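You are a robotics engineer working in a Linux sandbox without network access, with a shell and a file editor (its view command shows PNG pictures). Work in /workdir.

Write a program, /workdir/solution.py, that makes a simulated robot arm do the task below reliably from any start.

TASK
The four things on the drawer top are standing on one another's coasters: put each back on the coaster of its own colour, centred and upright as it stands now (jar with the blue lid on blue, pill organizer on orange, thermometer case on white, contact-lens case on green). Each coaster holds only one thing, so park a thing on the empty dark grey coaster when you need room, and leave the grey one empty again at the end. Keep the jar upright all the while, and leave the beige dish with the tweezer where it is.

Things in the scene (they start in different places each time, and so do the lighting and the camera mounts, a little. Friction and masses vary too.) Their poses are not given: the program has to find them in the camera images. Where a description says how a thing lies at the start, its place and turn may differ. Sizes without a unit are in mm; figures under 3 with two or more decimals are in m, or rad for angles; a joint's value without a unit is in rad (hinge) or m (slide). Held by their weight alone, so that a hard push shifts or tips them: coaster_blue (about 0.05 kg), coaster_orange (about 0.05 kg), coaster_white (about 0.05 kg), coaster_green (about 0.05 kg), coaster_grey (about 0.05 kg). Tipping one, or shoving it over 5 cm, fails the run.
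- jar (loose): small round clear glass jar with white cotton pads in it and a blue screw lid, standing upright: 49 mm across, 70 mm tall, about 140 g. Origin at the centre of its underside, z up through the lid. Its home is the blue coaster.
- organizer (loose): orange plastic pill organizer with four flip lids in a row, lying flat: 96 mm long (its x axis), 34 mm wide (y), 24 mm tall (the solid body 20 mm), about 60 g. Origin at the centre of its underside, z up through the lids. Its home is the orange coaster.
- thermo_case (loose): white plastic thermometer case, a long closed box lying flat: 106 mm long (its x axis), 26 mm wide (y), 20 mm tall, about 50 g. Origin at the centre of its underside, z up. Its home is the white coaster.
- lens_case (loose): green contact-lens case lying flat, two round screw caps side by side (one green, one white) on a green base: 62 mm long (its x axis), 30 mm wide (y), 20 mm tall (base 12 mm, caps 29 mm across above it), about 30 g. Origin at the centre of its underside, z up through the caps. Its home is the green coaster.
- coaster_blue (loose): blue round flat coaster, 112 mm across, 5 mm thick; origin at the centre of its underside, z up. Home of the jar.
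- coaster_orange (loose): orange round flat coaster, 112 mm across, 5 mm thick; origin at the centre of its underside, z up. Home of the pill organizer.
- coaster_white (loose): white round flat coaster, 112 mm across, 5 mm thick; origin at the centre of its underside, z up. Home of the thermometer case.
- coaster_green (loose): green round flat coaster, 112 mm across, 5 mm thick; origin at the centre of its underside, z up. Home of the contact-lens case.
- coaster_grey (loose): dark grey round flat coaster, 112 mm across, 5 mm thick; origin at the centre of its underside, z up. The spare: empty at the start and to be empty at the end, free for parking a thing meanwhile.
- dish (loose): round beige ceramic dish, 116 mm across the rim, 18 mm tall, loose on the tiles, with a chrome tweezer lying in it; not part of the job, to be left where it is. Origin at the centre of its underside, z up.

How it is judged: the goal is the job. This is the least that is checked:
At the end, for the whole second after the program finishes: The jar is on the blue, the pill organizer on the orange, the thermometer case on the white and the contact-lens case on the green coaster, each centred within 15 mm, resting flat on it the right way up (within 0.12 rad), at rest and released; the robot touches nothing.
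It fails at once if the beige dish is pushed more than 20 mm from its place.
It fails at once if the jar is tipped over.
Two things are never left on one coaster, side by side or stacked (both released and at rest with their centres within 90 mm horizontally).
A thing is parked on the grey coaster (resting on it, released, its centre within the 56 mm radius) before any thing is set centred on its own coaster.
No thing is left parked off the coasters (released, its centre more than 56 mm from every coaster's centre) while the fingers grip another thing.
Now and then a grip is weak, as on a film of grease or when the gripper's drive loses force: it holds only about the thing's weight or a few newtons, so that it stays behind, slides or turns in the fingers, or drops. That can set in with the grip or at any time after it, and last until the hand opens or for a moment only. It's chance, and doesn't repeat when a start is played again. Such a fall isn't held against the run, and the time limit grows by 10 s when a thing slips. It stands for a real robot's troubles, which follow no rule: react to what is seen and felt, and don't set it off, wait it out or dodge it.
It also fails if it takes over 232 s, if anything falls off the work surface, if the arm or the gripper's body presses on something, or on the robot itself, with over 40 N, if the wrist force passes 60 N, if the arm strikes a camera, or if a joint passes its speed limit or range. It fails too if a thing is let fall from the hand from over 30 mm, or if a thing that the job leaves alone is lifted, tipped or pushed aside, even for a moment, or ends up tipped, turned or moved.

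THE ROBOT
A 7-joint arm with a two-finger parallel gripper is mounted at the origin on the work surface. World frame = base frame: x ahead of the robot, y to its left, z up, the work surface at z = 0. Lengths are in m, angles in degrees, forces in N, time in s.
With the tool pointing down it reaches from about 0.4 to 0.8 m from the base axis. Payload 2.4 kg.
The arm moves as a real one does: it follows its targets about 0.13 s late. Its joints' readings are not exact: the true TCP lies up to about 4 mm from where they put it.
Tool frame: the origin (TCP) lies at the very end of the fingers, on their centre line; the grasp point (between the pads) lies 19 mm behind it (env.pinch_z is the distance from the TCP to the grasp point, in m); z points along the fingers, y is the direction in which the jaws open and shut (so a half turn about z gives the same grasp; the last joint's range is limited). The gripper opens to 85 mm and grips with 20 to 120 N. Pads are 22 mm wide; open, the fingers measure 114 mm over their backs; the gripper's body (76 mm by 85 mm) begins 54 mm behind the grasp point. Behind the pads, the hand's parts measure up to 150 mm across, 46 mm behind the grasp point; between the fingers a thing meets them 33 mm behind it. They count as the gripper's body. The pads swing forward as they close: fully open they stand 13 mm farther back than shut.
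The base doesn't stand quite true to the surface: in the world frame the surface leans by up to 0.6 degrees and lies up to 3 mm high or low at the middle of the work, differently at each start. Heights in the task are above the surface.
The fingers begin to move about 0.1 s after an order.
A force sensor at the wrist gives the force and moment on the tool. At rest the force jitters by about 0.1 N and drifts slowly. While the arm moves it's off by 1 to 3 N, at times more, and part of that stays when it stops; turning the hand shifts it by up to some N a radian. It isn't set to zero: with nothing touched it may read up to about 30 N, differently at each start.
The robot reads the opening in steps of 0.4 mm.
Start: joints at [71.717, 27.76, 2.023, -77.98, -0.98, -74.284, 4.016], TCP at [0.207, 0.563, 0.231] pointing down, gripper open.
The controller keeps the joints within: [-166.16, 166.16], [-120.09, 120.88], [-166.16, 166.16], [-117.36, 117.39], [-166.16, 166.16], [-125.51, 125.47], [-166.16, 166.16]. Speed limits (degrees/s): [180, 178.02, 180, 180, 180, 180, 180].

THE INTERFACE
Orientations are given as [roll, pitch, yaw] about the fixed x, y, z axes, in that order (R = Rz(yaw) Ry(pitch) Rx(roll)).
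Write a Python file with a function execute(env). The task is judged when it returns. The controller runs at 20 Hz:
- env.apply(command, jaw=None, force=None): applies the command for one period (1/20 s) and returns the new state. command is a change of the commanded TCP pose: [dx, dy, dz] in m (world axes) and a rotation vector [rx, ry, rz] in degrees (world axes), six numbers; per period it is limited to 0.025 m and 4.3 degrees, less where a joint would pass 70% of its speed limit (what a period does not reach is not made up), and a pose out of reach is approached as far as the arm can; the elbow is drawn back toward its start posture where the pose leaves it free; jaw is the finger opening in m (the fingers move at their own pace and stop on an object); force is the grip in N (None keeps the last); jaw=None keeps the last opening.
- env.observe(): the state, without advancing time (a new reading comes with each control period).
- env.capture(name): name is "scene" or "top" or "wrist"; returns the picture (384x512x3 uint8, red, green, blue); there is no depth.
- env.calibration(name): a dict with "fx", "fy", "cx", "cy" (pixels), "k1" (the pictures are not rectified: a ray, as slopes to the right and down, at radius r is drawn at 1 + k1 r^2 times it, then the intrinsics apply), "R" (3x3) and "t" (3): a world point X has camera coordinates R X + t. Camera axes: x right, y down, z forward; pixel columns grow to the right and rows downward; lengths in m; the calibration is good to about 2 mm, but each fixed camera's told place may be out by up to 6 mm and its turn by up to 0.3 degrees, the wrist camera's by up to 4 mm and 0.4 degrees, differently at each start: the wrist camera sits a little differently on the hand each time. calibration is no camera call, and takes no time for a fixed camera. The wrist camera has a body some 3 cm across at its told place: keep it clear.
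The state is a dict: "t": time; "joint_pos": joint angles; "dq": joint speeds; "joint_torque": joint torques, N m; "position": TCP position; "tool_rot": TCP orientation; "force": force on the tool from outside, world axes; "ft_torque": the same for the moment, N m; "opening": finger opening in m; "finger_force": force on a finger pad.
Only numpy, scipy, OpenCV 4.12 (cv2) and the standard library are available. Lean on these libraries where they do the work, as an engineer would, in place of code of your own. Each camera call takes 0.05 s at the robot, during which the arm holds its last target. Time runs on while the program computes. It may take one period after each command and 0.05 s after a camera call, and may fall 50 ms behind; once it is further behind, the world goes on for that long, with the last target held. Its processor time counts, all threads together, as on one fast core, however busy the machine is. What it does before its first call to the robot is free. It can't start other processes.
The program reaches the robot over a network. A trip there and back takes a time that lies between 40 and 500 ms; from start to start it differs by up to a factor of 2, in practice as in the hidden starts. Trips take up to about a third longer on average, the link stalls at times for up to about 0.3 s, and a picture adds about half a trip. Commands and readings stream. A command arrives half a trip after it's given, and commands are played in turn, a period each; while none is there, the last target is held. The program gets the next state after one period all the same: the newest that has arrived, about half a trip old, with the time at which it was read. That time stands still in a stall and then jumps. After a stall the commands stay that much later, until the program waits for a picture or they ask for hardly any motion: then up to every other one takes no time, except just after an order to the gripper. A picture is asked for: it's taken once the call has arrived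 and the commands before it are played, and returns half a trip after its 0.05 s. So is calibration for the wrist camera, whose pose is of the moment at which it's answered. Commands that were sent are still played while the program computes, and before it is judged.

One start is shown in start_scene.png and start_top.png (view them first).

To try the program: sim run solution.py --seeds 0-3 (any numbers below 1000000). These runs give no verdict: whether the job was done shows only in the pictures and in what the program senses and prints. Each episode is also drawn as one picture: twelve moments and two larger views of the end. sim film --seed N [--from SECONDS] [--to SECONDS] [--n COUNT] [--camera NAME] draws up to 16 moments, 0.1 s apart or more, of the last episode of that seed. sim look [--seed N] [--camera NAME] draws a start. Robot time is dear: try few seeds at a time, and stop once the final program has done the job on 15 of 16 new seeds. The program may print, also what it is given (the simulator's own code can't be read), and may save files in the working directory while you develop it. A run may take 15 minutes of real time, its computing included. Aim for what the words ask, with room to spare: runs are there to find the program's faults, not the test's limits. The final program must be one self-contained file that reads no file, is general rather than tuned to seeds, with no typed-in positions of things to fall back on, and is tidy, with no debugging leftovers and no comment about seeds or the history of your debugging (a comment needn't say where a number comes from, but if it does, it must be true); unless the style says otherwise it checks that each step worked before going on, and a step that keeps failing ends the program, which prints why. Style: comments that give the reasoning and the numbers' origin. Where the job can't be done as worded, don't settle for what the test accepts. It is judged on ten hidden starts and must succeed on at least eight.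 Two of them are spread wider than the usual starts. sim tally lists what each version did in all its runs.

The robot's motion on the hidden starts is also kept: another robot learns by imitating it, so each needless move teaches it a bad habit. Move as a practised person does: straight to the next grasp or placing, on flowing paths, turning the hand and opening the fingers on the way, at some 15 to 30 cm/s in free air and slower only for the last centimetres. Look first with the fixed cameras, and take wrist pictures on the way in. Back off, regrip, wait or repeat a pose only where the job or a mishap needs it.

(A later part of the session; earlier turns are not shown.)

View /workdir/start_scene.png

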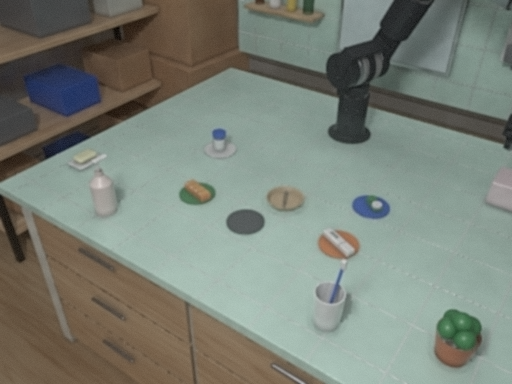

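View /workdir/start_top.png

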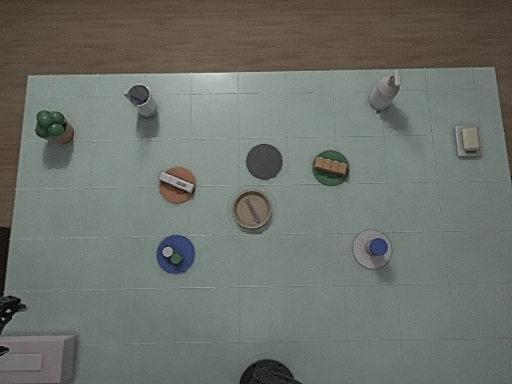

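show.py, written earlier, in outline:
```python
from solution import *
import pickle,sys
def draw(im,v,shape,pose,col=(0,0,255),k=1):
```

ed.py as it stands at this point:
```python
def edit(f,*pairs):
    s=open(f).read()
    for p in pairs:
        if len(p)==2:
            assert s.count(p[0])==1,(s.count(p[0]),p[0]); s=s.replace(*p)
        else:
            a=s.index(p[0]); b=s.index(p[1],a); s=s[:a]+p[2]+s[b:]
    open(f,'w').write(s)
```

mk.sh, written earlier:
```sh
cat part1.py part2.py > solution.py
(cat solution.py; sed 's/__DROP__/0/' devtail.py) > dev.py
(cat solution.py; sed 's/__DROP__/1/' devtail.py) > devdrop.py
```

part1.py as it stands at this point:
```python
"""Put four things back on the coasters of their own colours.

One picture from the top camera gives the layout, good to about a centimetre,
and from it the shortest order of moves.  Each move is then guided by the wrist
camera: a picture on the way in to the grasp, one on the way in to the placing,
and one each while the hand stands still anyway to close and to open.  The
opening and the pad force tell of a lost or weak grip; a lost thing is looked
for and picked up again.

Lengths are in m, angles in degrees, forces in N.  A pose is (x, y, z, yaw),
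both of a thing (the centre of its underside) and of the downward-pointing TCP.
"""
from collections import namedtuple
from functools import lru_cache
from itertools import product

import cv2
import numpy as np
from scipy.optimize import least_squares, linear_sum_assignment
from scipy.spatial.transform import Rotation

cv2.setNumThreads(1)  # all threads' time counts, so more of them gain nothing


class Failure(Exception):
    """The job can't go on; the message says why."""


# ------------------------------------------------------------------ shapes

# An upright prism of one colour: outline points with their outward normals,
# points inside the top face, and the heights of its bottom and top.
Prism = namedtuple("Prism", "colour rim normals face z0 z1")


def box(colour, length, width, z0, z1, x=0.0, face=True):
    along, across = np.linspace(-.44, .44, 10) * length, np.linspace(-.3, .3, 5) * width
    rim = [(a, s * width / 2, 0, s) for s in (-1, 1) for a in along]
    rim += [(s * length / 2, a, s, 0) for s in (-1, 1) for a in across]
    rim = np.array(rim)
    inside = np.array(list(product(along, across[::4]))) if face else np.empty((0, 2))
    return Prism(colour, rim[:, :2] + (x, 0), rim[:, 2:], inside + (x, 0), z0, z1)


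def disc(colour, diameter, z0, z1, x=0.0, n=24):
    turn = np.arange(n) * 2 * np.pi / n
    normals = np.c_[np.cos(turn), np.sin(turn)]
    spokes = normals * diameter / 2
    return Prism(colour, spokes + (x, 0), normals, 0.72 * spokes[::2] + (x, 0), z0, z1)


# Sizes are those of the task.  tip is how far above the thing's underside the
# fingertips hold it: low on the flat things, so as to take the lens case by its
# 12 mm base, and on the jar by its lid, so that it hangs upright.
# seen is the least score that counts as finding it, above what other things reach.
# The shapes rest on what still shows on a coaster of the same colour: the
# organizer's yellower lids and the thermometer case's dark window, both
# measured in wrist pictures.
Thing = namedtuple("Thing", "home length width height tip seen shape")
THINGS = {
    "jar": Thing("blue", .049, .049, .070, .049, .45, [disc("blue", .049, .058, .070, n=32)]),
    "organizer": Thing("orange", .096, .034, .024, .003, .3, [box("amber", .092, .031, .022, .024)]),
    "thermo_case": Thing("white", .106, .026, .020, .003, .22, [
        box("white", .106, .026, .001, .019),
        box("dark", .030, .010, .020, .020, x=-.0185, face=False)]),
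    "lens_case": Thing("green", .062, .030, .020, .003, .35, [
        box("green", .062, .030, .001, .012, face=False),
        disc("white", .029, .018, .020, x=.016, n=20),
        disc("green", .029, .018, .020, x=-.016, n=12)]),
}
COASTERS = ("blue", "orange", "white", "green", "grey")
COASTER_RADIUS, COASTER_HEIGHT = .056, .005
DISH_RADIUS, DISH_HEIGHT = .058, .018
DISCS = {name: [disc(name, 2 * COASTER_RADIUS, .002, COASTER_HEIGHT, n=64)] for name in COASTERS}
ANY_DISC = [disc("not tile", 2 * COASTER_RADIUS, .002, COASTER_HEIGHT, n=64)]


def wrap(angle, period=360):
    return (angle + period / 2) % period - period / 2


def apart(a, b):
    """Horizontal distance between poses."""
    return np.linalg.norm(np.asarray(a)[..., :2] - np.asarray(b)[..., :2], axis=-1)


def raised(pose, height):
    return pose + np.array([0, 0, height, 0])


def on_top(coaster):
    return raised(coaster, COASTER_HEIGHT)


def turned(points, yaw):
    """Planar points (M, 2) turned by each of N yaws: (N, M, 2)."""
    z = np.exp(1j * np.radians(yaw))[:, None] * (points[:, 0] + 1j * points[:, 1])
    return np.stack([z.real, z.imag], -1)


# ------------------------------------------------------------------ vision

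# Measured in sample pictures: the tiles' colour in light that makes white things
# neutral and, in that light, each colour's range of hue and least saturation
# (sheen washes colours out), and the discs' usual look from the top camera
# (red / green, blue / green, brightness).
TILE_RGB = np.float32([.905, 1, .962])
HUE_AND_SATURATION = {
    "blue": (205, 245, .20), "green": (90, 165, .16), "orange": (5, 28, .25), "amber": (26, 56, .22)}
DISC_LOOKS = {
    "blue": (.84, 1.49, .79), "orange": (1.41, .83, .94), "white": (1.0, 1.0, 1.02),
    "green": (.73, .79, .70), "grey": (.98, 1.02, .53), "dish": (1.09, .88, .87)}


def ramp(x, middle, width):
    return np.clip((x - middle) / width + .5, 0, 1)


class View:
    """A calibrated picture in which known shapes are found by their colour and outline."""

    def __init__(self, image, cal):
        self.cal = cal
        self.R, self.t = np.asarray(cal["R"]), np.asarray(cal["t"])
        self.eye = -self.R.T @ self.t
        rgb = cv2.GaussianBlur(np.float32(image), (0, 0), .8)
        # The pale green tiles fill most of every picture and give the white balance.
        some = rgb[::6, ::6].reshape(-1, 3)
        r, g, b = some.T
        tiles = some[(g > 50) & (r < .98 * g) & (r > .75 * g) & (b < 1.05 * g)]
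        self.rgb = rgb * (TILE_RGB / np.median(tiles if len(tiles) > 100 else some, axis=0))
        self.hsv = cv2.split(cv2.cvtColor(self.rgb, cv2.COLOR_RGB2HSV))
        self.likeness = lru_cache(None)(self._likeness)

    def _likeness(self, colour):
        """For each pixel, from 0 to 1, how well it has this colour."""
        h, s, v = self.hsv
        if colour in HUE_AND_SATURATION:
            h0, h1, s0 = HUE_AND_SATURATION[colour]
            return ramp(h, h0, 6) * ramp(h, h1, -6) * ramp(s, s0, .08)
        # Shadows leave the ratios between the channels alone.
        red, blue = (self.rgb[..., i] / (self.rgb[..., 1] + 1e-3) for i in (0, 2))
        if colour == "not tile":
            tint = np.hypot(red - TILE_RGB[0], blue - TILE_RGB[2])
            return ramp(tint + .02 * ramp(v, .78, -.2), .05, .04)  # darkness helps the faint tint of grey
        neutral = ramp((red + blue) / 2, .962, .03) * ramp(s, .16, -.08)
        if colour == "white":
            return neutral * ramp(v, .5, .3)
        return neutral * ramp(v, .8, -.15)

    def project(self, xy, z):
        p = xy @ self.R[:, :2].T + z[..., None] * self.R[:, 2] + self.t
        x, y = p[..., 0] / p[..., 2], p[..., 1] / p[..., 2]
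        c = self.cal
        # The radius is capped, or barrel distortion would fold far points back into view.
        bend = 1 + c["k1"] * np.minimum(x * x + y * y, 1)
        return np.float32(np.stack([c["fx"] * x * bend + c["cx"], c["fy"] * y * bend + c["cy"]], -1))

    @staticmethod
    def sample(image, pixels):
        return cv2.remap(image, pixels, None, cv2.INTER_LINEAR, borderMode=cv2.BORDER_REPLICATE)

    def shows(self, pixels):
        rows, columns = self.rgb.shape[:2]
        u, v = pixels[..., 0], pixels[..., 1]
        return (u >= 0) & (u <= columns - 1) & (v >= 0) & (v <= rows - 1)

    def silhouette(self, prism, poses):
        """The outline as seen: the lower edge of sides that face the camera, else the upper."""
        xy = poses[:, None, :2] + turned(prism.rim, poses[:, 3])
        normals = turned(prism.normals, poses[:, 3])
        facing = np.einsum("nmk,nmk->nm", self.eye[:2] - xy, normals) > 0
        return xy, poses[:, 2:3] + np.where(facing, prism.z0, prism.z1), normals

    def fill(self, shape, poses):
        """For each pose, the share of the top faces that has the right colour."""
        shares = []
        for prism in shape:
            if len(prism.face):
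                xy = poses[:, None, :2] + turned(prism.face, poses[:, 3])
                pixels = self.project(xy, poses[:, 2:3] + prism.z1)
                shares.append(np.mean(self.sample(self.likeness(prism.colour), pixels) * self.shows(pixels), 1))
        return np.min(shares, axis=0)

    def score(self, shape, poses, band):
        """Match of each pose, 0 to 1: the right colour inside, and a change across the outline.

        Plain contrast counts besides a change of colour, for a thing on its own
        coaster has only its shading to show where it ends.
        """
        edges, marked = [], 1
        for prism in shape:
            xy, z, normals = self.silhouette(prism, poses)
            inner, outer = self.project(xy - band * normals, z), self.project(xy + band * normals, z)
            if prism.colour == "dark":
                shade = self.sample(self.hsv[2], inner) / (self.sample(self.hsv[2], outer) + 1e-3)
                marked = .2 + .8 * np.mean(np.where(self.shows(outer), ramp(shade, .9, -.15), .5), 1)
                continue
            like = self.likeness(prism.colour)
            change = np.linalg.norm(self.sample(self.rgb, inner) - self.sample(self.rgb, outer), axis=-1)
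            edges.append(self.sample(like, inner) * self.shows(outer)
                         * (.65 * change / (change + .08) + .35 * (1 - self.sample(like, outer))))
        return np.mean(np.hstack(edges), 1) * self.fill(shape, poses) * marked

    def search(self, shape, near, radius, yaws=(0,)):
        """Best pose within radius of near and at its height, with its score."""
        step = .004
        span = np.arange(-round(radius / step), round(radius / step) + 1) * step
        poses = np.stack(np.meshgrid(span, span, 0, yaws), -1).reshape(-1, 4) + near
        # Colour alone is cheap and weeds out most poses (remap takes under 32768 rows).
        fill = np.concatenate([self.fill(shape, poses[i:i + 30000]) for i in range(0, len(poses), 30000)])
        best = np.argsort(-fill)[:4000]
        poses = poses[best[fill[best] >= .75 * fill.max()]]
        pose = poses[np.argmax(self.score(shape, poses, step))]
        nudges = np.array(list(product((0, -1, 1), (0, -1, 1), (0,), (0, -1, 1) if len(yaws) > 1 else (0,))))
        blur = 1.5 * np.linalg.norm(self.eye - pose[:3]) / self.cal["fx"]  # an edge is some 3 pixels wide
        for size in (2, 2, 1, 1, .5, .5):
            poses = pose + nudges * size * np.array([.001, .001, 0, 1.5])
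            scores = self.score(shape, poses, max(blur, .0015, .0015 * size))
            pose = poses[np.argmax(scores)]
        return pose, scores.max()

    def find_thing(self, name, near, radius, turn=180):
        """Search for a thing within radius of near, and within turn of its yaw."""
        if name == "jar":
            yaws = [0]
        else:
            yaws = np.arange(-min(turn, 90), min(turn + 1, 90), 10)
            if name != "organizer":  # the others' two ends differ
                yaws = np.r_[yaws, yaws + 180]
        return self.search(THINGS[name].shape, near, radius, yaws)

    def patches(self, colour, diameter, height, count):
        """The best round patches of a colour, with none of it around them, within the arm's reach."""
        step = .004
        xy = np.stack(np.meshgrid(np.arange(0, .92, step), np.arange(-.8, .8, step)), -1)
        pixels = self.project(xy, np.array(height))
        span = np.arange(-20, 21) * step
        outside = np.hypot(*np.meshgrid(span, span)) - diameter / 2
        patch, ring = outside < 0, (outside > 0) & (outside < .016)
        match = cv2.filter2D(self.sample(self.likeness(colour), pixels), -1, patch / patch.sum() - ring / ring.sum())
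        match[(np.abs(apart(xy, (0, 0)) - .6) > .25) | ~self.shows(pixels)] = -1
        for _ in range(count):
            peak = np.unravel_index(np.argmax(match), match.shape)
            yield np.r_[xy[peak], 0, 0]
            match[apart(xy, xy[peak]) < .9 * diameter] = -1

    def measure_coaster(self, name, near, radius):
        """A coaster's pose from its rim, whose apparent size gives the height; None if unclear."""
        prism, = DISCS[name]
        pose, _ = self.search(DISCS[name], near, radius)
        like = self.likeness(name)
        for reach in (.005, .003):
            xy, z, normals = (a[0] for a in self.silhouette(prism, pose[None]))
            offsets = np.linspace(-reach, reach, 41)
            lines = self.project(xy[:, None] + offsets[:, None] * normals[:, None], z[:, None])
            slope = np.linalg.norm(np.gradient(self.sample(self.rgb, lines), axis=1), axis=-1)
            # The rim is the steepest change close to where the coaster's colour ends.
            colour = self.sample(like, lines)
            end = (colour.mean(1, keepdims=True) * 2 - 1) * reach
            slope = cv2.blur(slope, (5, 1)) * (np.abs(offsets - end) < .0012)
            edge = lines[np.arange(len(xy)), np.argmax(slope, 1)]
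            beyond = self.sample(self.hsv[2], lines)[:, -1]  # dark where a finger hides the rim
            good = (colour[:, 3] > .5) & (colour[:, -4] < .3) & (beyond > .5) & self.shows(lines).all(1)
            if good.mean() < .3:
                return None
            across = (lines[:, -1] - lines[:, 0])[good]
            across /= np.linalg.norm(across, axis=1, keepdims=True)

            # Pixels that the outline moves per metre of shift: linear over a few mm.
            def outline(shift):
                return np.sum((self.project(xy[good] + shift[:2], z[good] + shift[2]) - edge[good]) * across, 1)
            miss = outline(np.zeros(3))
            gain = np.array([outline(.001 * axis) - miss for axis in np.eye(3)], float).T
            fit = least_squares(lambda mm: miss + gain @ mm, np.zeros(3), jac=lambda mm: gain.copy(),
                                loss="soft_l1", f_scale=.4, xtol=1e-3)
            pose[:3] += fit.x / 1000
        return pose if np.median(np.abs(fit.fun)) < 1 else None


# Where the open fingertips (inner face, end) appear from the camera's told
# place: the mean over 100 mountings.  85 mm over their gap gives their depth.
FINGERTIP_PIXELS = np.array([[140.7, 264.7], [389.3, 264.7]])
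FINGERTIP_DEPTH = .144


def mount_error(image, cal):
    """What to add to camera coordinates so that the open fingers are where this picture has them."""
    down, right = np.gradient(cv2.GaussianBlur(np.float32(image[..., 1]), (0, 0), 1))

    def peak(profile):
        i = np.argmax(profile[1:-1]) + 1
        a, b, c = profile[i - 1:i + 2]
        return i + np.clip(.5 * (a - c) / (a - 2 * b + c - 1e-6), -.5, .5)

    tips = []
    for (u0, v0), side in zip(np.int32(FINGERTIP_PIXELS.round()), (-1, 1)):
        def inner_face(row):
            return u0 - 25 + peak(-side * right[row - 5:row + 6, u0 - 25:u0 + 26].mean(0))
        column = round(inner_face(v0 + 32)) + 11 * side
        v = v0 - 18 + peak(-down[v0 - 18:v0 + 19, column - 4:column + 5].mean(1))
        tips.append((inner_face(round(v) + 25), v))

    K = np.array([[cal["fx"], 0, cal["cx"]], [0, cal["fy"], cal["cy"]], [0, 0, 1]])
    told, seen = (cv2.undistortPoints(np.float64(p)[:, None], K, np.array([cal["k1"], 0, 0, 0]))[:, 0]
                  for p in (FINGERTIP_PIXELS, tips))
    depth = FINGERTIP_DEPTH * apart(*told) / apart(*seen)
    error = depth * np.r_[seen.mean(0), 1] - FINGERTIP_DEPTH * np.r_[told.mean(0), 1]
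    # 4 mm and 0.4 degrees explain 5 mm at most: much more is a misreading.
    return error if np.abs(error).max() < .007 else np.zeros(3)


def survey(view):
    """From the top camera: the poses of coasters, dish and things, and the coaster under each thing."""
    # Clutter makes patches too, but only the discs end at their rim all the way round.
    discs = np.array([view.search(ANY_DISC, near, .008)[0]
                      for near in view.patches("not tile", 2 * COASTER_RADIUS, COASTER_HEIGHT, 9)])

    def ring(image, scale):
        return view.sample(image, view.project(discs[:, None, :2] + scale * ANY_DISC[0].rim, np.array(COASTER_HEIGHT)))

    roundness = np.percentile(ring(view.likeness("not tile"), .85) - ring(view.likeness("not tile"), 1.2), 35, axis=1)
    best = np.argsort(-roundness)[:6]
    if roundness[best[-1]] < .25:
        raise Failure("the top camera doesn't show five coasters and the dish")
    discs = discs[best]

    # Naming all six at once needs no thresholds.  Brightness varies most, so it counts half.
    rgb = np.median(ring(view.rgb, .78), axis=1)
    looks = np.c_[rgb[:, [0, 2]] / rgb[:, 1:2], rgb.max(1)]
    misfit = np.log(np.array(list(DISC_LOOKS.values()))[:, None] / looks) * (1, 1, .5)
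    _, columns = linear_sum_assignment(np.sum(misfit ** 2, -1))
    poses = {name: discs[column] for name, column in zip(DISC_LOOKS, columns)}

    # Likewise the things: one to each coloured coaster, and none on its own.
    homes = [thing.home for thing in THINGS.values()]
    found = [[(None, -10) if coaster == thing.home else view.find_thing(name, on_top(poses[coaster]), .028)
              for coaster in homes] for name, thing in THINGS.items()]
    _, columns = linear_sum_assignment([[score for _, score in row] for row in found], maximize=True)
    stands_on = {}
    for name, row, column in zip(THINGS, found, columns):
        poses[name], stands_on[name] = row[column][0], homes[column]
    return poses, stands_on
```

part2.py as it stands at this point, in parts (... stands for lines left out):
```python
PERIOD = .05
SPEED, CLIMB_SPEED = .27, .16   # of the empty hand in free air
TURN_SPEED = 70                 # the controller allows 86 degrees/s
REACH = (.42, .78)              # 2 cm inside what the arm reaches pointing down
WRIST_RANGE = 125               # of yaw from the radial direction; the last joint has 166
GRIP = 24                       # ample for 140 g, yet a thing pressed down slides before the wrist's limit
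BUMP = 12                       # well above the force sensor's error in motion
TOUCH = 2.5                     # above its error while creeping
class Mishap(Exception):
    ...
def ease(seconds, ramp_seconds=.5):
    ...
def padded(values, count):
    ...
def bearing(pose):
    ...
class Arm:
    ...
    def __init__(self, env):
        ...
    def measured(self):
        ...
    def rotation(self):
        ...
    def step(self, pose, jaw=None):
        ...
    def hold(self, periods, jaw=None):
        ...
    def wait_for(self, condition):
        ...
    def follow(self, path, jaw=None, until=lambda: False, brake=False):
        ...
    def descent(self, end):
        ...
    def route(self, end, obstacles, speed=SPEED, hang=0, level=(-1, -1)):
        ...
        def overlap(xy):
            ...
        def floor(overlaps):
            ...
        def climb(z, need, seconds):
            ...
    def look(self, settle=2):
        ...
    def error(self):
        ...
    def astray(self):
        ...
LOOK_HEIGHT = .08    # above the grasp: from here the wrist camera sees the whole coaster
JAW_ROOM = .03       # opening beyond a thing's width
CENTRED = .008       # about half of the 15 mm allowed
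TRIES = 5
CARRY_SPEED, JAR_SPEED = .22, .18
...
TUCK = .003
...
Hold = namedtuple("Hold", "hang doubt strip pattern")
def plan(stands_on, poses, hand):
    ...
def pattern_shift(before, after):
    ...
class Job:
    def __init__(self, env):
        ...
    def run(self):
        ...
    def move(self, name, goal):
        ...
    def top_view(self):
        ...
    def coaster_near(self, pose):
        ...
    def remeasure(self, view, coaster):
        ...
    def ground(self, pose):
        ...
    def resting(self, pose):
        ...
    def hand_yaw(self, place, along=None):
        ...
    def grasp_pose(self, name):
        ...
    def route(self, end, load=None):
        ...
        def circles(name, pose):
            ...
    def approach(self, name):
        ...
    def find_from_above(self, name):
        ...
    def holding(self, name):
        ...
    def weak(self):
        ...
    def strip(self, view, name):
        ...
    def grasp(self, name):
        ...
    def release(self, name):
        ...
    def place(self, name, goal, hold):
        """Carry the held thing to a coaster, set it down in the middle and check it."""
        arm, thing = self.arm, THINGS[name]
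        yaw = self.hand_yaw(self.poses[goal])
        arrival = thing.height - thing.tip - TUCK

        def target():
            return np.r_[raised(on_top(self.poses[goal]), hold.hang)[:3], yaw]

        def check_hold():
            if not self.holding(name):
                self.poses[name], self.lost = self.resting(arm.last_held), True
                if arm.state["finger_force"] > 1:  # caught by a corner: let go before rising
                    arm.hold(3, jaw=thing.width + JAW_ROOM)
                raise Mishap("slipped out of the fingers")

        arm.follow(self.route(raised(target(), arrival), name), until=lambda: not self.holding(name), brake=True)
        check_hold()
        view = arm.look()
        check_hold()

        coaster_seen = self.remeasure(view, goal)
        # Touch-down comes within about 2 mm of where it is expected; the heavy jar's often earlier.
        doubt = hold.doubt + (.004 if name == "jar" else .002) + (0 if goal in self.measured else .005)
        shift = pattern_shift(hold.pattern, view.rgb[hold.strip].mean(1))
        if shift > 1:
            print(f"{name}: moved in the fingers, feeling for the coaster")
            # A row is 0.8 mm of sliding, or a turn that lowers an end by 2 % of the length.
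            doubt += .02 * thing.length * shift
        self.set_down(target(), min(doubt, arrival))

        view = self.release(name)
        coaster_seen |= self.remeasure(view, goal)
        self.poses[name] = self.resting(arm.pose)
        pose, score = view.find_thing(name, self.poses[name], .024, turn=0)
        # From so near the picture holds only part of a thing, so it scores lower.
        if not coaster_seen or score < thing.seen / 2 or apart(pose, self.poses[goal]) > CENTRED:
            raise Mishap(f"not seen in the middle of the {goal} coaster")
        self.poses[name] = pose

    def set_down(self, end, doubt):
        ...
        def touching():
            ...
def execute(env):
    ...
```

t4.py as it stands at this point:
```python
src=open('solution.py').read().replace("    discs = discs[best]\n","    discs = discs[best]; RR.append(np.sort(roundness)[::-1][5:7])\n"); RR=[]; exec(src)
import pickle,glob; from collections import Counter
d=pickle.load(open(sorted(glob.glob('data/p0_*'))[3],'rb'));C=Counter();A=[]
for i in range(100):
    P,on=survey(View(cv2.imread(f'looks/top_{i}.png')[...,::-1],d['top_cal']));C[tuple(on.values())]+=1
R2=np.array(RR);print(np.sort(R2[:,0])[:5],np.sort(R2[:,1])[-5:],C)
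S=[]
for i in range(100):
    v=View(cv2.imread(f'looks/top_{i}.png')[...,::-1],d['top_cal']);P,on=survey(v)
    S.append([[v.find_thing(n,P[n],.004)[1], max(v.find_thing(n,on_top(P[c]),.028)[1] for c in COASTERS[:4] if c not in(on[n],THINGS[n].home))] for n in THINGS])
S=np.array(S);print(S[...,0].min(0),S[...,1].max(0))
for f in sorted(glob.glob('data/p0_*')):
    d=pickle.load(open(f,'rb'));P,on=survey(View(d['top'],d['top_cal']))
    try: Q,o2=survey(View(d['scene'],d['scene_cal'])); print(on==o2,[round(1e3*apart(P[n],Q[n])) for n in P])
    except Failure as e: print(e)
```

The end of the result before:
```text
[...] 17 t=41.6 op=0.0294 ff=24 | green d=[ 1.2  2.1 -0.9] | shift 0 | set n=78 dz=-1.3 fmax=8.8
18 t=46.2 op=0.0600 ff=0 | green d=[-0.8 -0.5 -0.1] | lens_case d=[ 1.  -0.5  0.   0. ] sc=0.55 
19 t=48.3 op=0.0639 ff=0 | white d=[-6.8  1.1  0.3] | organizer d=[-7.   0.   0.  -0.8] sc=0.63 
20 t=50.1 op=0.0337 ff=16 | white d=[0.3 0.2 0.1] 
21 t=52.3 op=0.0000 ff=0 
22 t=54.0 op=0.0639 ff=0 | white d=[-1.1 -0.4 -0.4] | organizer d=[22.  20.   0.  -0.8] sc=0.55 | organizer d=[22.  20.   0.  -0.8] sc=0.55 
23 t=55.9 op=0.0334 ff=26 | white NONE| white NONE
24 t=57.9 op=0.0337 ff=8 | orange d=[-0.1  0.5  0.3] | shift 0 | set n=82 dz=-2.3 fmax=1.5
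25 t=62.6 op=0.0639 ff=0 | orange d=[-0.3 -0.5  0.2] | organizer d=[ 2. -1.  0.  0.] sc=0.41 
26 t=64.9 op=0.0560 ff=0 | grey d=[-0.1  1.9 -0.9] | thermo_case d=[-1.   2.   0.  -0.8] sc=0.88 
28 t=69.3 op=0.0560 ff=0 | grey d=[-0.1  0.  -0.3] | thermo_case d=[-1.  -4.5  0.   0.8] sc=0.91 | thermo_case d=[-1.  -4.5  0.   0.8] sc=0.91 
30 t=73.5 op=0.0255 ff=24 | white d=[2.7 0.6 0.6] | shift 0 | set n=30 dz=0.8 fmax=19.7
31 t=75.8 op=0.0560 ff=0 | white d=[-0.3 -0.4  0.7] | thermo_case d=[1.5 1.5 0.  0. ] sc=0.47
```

```bash
cd /workdir; python3 -c "
import cv2,numpy as np;a=cv2.imread('v_994728.png');b=cv2.imread('v_980235.png');c=cv2.imread('v_130163.png');cv2.imwrite('m2.png',np.vstack([a[307*2:307*4],b[307*6:307*8],c[307*2:307*3]]))"; python3 - <<'E'
from show import *
for tag,a,b in (('980235',61.2,62.5),):
    log,pics,fits=pickle.load(open(f'data/r_{tag}.pkl','rb'))
    for c,j,s in log:
        if a<s['t']<b: print(tag,s['t'],j,s['position'].round(3),round(s['opening'],4),round(s['finger_force']),s['force'].round(1))
E
f=$(sim film --seed 11 --from 61.4 --to 62.9 --n 16 --camera wrist | awk '/picture/{print $NF}'); cp $f m.png
```

View /workdir/m2.png

View /workdir/m.png

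```text
980235 61.2083 None [ 0.363 -0.318  0.062] 0.0477 25 [-6.   5.1 -4.6]
980235 61.25 None [ 0.364 -0.318  0.066] 0.0477 25 [-6.1  5.4 -5.2]
980235 61.3 None [ 0.365 -0.318  0.07 ] 0.0477 25 [-5.8  6.  -5. ]
980235 61.3583 None [ 0.367 -0.316  0.074] 0.0477 25 [-5.6  5.5 -4.2]
980235 61.4083 None [ 0.369 -0.314  0.076] 0.0477 25 [-5.7  5.7 -4.4]
980235 61.45 None [ 0.371 -0.311  0.077] 0.0477 25 [-6.   5.6 -4.5]
980235 61.5167 0.055747 [ 0.374 -0.304  0.077] 0.0477 25 [-5.5  5.8 -4.7]
980235 61.5667 None [ 0.376 -0.297  0.077] 0.0477 25 [-6.3  6.3 -5.1]
980235 61.6167 None [ 0.379 -0.29   0.077] 0.0477 25 [-5.8  6.8 -4.5]
980235 61.6583 None [ 0.382 -0.284  0.077] 0.0477 25 [-6.6  5.4 -5.6]
980235 61.6667 0 [ 0.382 -0.283  0.077] 0.0477 25 [-5.9  5.5 -4.9]
980235 61.7417 None [ 0.388 -0.271  0.077] 0.0481 8 [-6.7  5.3 -4.3]
980235 61.775 None [ 0.391 -0.266  0.077] 0.0524 0 [-7.3  6.  -3.4]
980235 61.8167 None [ 0.395 -0.259  0.077] 0.0556 0 [-6.6  6.8 -3.2]
980235 61.8917 None [ 0.401 -0.247  0.077] 0.0556 0 [-5.4  5.9 -3.7]
980235 61.9167 None [ 0.403 -0.243  0.077] 0.0556 0 [-5.   5.5 -3.9]
980235 62.0083 None [ 0.41  -0.229  0.077] 0.0463 0 [-5.4  5.2 -3.8]
980235 62.05 None [ 0.413 -0.222  0.077] 0.0402 0 [-6.1  5.6 -3.2]
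980235 62.1167 None [ 0.418 -0.212  0.077] 0.0302 0 [-6.7  6.  -3.8]
980235 62.1333 None [ 0.42  -0.209  0.077] 0.0276 0 [-6.4  6.6 -3.4]
980235 62.1833 None [ 0.423 -0.202  0.077] 0.0201 0 [-6.3  6.3 -3.3]
980235 62.2583 None [ 0.427 -0.194  0.077] 0.0086 0 [-5.8  6.5 -3.5]
980235 62.3083 None [ 0.429 -0.191  0.077] 0.0014 0 [-5.5  6.8 -3.8]
980235 62.3583 None [ 0.43  -0.189  0.077] 0.0 0 [-5.9  6.8 -3.7]
980235 62.4083 None [ 0.43  -0.188  0.077] 0.0 0 [-5.7  6.5 -3.5]
980235 62.4583 None [ 0.43  -0.188  0.077] 0.0 0 [-5.3  6.  -3.9]
```

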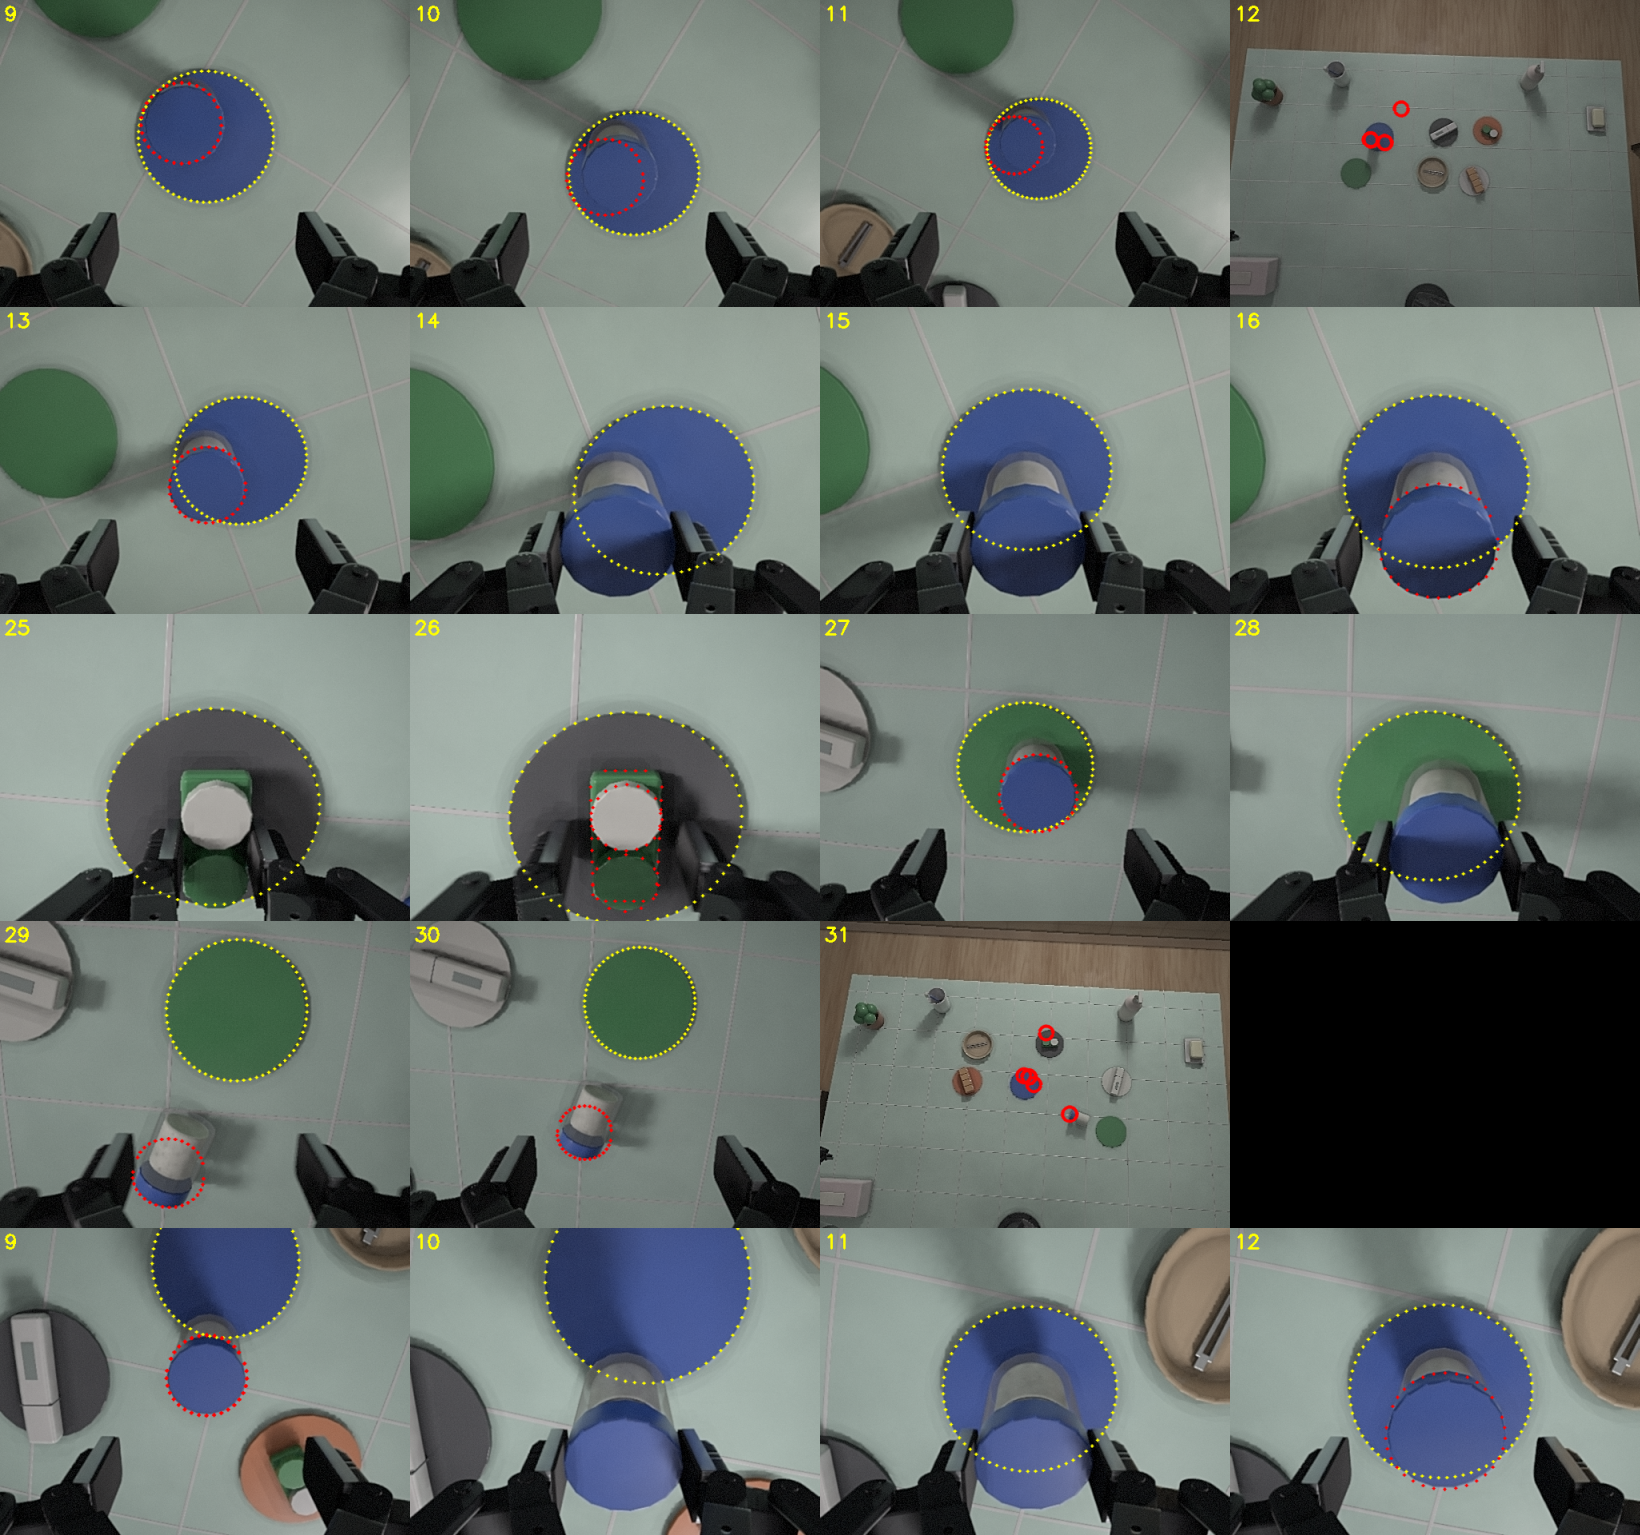

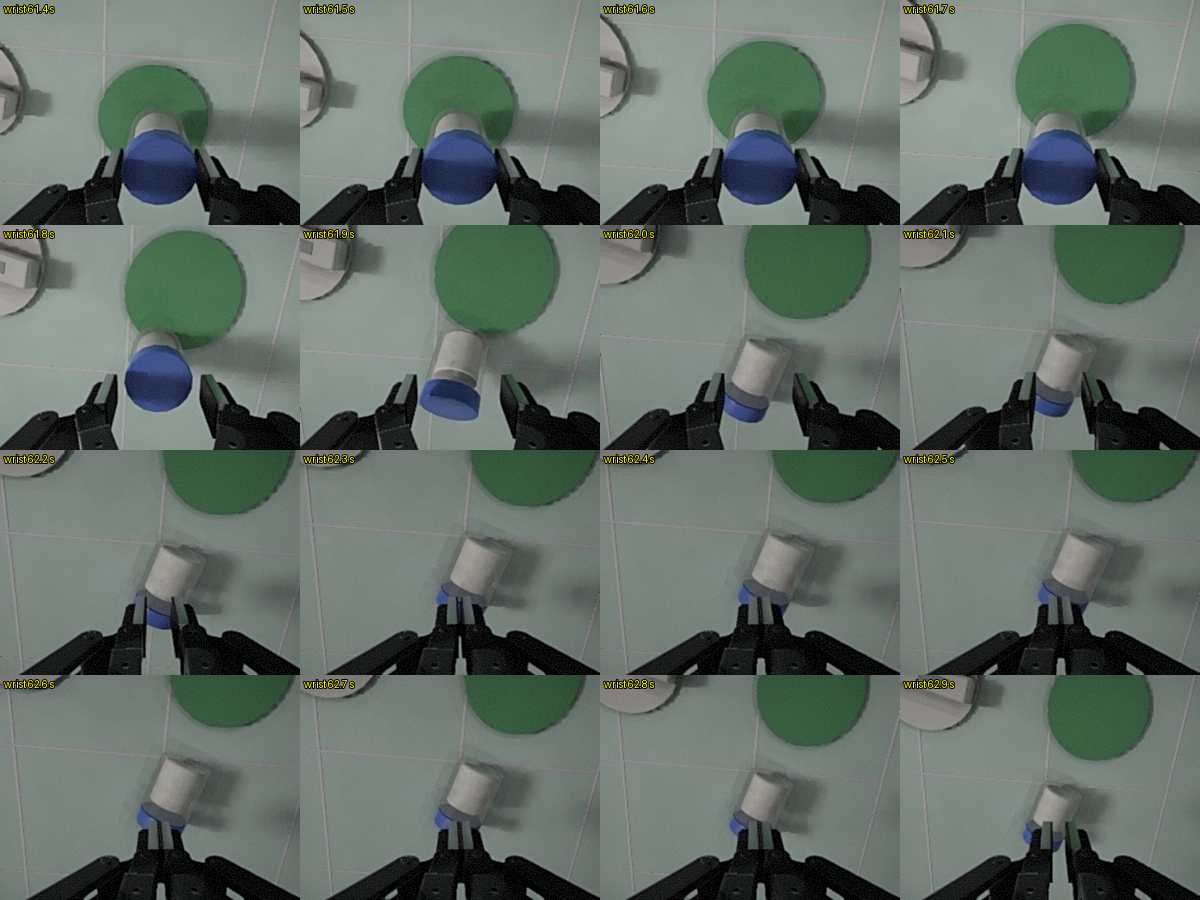

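```bash
cd /workdir; python3 - <<'E'
from ed import edit
edit('part1.py',
('z0, z1, x=0.0, n=24):','z0, z1, x=0.0, n=24, face=True):'),
('''    return Prism(colour, spokes + (x, 0), normals, 0.72 * spokes[::2] + (x, 0), z0, z1)''','''    inside = .72 * spokes[::2] if face else np.empty((0, 2))
    return Prism(colour, spokes + (x, 0), normals, inside + (x, 0), z0, z1)'''),
('.45, [disc("blue", .049, .058, .070, n=32)]),','''.3, [
        disc("blue", .048, .058, .070, n=32),
        disc("white", .037, .004, .004, n=32, face=False)]),'''),
("colour: the\n# organizer's yellower lids and the thermometer case's dark window, both\n# measured in wrist pictures.","colour: the jar's\n# cotton, the organizer's yellower lids and the thermometer case's dark window,\n# their sizes read off wrist pictures."))
edit('part2.py',
('''        if not coaster_seen or score < thing.seen / 2 or apart(pose, self.poses[goal]) > CENTRED:''','''        # One that was held askew may still be rocking, so it is allowed less.
        allowed = CENTRED * (.6 if hold.doubt or shift > 1 else 1)
        if not coaster_seen or score < thing.seen / 2 or apart(pose, self.poses[goal]) > allowed:'''))
E
sh mk.sh; python3 - <<'E'
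from show import *
import glob
np.set_printoptions(precision=1); o=[]
for f in sorted(glob.glob('data/r_*')):
    log,pics,fits=pickle.load(open(f,'rb')); done=set(); row=[]
    for k,fn,a,kw,r in fits:
        if k and fn=='find_thing' and a[0]=='jar' and k not in done:
            done.add(k); v=View(*pics[k][:2]); p,sc=v.find_thing('jar',a[1],.12); row.append(f'{k}: {r[1]:.2f}->{sc:.2f} d={1e3*apart(p,r[0]):.1f}')
            if r[1]<.72 and v.eye[2]<1: im=pics[k][0][...,::-1].copy(); draw(im,v,THINGS['jar'].shape,p); cv2.putText(im,'%.2f'%sc,(5,25),0,.8,(0,255,255),2); o.append(im)
    print(f,row)
sheet(o,'m.png')
E
python3 t4.py
```

View /workdir/m.png

```text
data/r_122541.pkl ['8: 0.78->0.45 d=0.5', '10: 0.78->0.51 d=0.5', '13: 0.86->0.63 d=1.0']
data/r_123085.pkl ['9: 0.90->0.53 d=1.0', '11: 0.27->0.19 d=21.1', '12: 0.30->0.20 d=5.3', '13: 0.55->0.32 d=6.0', '14: 0.42->0.20 d=3.5', '17: 0.37->0.18 d=2.2', '20: 0.37->0.18 d=1.0', '23: 0.37->0.19 d=0.5']
data/r_125673.pkl ['27: 0.62->0.38 d=0.5', '30: 0.84->0.55 d=0.7']
data/r_130163.pkl ['7: 0.78->0.45 d=0.5', '9: 0.90->0.49 d=0.7', '12: 0.66->0.44 d=0.7']
data/r_268711.pkl ['5: 0.89->0.54 d=0.5', '8: 0.83->0.61 d=0.0']
data/r_268842.pkl ['13: 0.86->0.54 d=0.5', '16: 0.83->0.59 d=1.0']
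data/r_278488.pkl ['19: 0.91->0.54 d=0.5', '22: 0.82->0.62 d=0.0']
data/r_323872.pkl ['15: 0.89->0.51 d=0.5', '18: 0.81->0.60 d=1.0']
data/r_558959.pkl ['14: 0.88->0.61 d=0.5', '17: 0.80->0.64 d=0.5']
data/r_564084.pkl ['7: 0.84->0.47 d=0.5', '10: 0.84->0.62 d=0.0']
data/r_713472.pkl ['26: 0.90->0.53 d=0.0', '28: 0.79->0.53 d=0.5', '31: 0.76->0.59 d=1.1']
data/r_714829.pkl ['30: 0.90->0.52 d=1.1', '32: 0.89->0.54 d=0.0', '35: 0.84->0.64 d=1.1']
data/r_718578.pkl ['7: 0.85->0.45 d=0.5', '10: 0.78->0.52 d=0.5']
data/r_980235.pkl ['27: 0.89->0.50 d=0.5', '29: 0.14->0.12 d=1.4', '30: 0.15->0.15 d=1.1', '31: 0.18->0.13 d=18.2']
data/r_994728.pkl ['7: 0.84->0.45 d=0.0', '9: 0.46->0.23 d=0.5', '10: 0.38->0.22 d=2.9', '11: 0.36->0.20 d=2.1', '12: 0.58->0.34 d=4.0', '13: 0.70->0.49 d=1.0', '16: 0.83->0.62 d=0.5']
[0.4935158 0.5177521 0.5297649 0.568174  0.5683802] [0.         0.         0.         0.         0.00125677] Counter({('white', 'green', 'orange', 'blue'): 28, ('green', 'white', 'orange', 'blue'): 27, ('green', 'white', 'blue', 'orange'): 24, ('white', 'green', 'blue', 'orange'): 21})
[0.3471734  0.40107122 0.673673   0.20384479] [0.         0.01276356 0.07868576 0.        ]
True [26, 25, 13, 21, 15, 15, 16, 21, 17, 17]
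the top camera doesn't show five coasters and the dish
True [25, 26, 10, 8, 9, 26, 11, 11, 14, 15]
the top camera doesn't show five coasters and the dish
```

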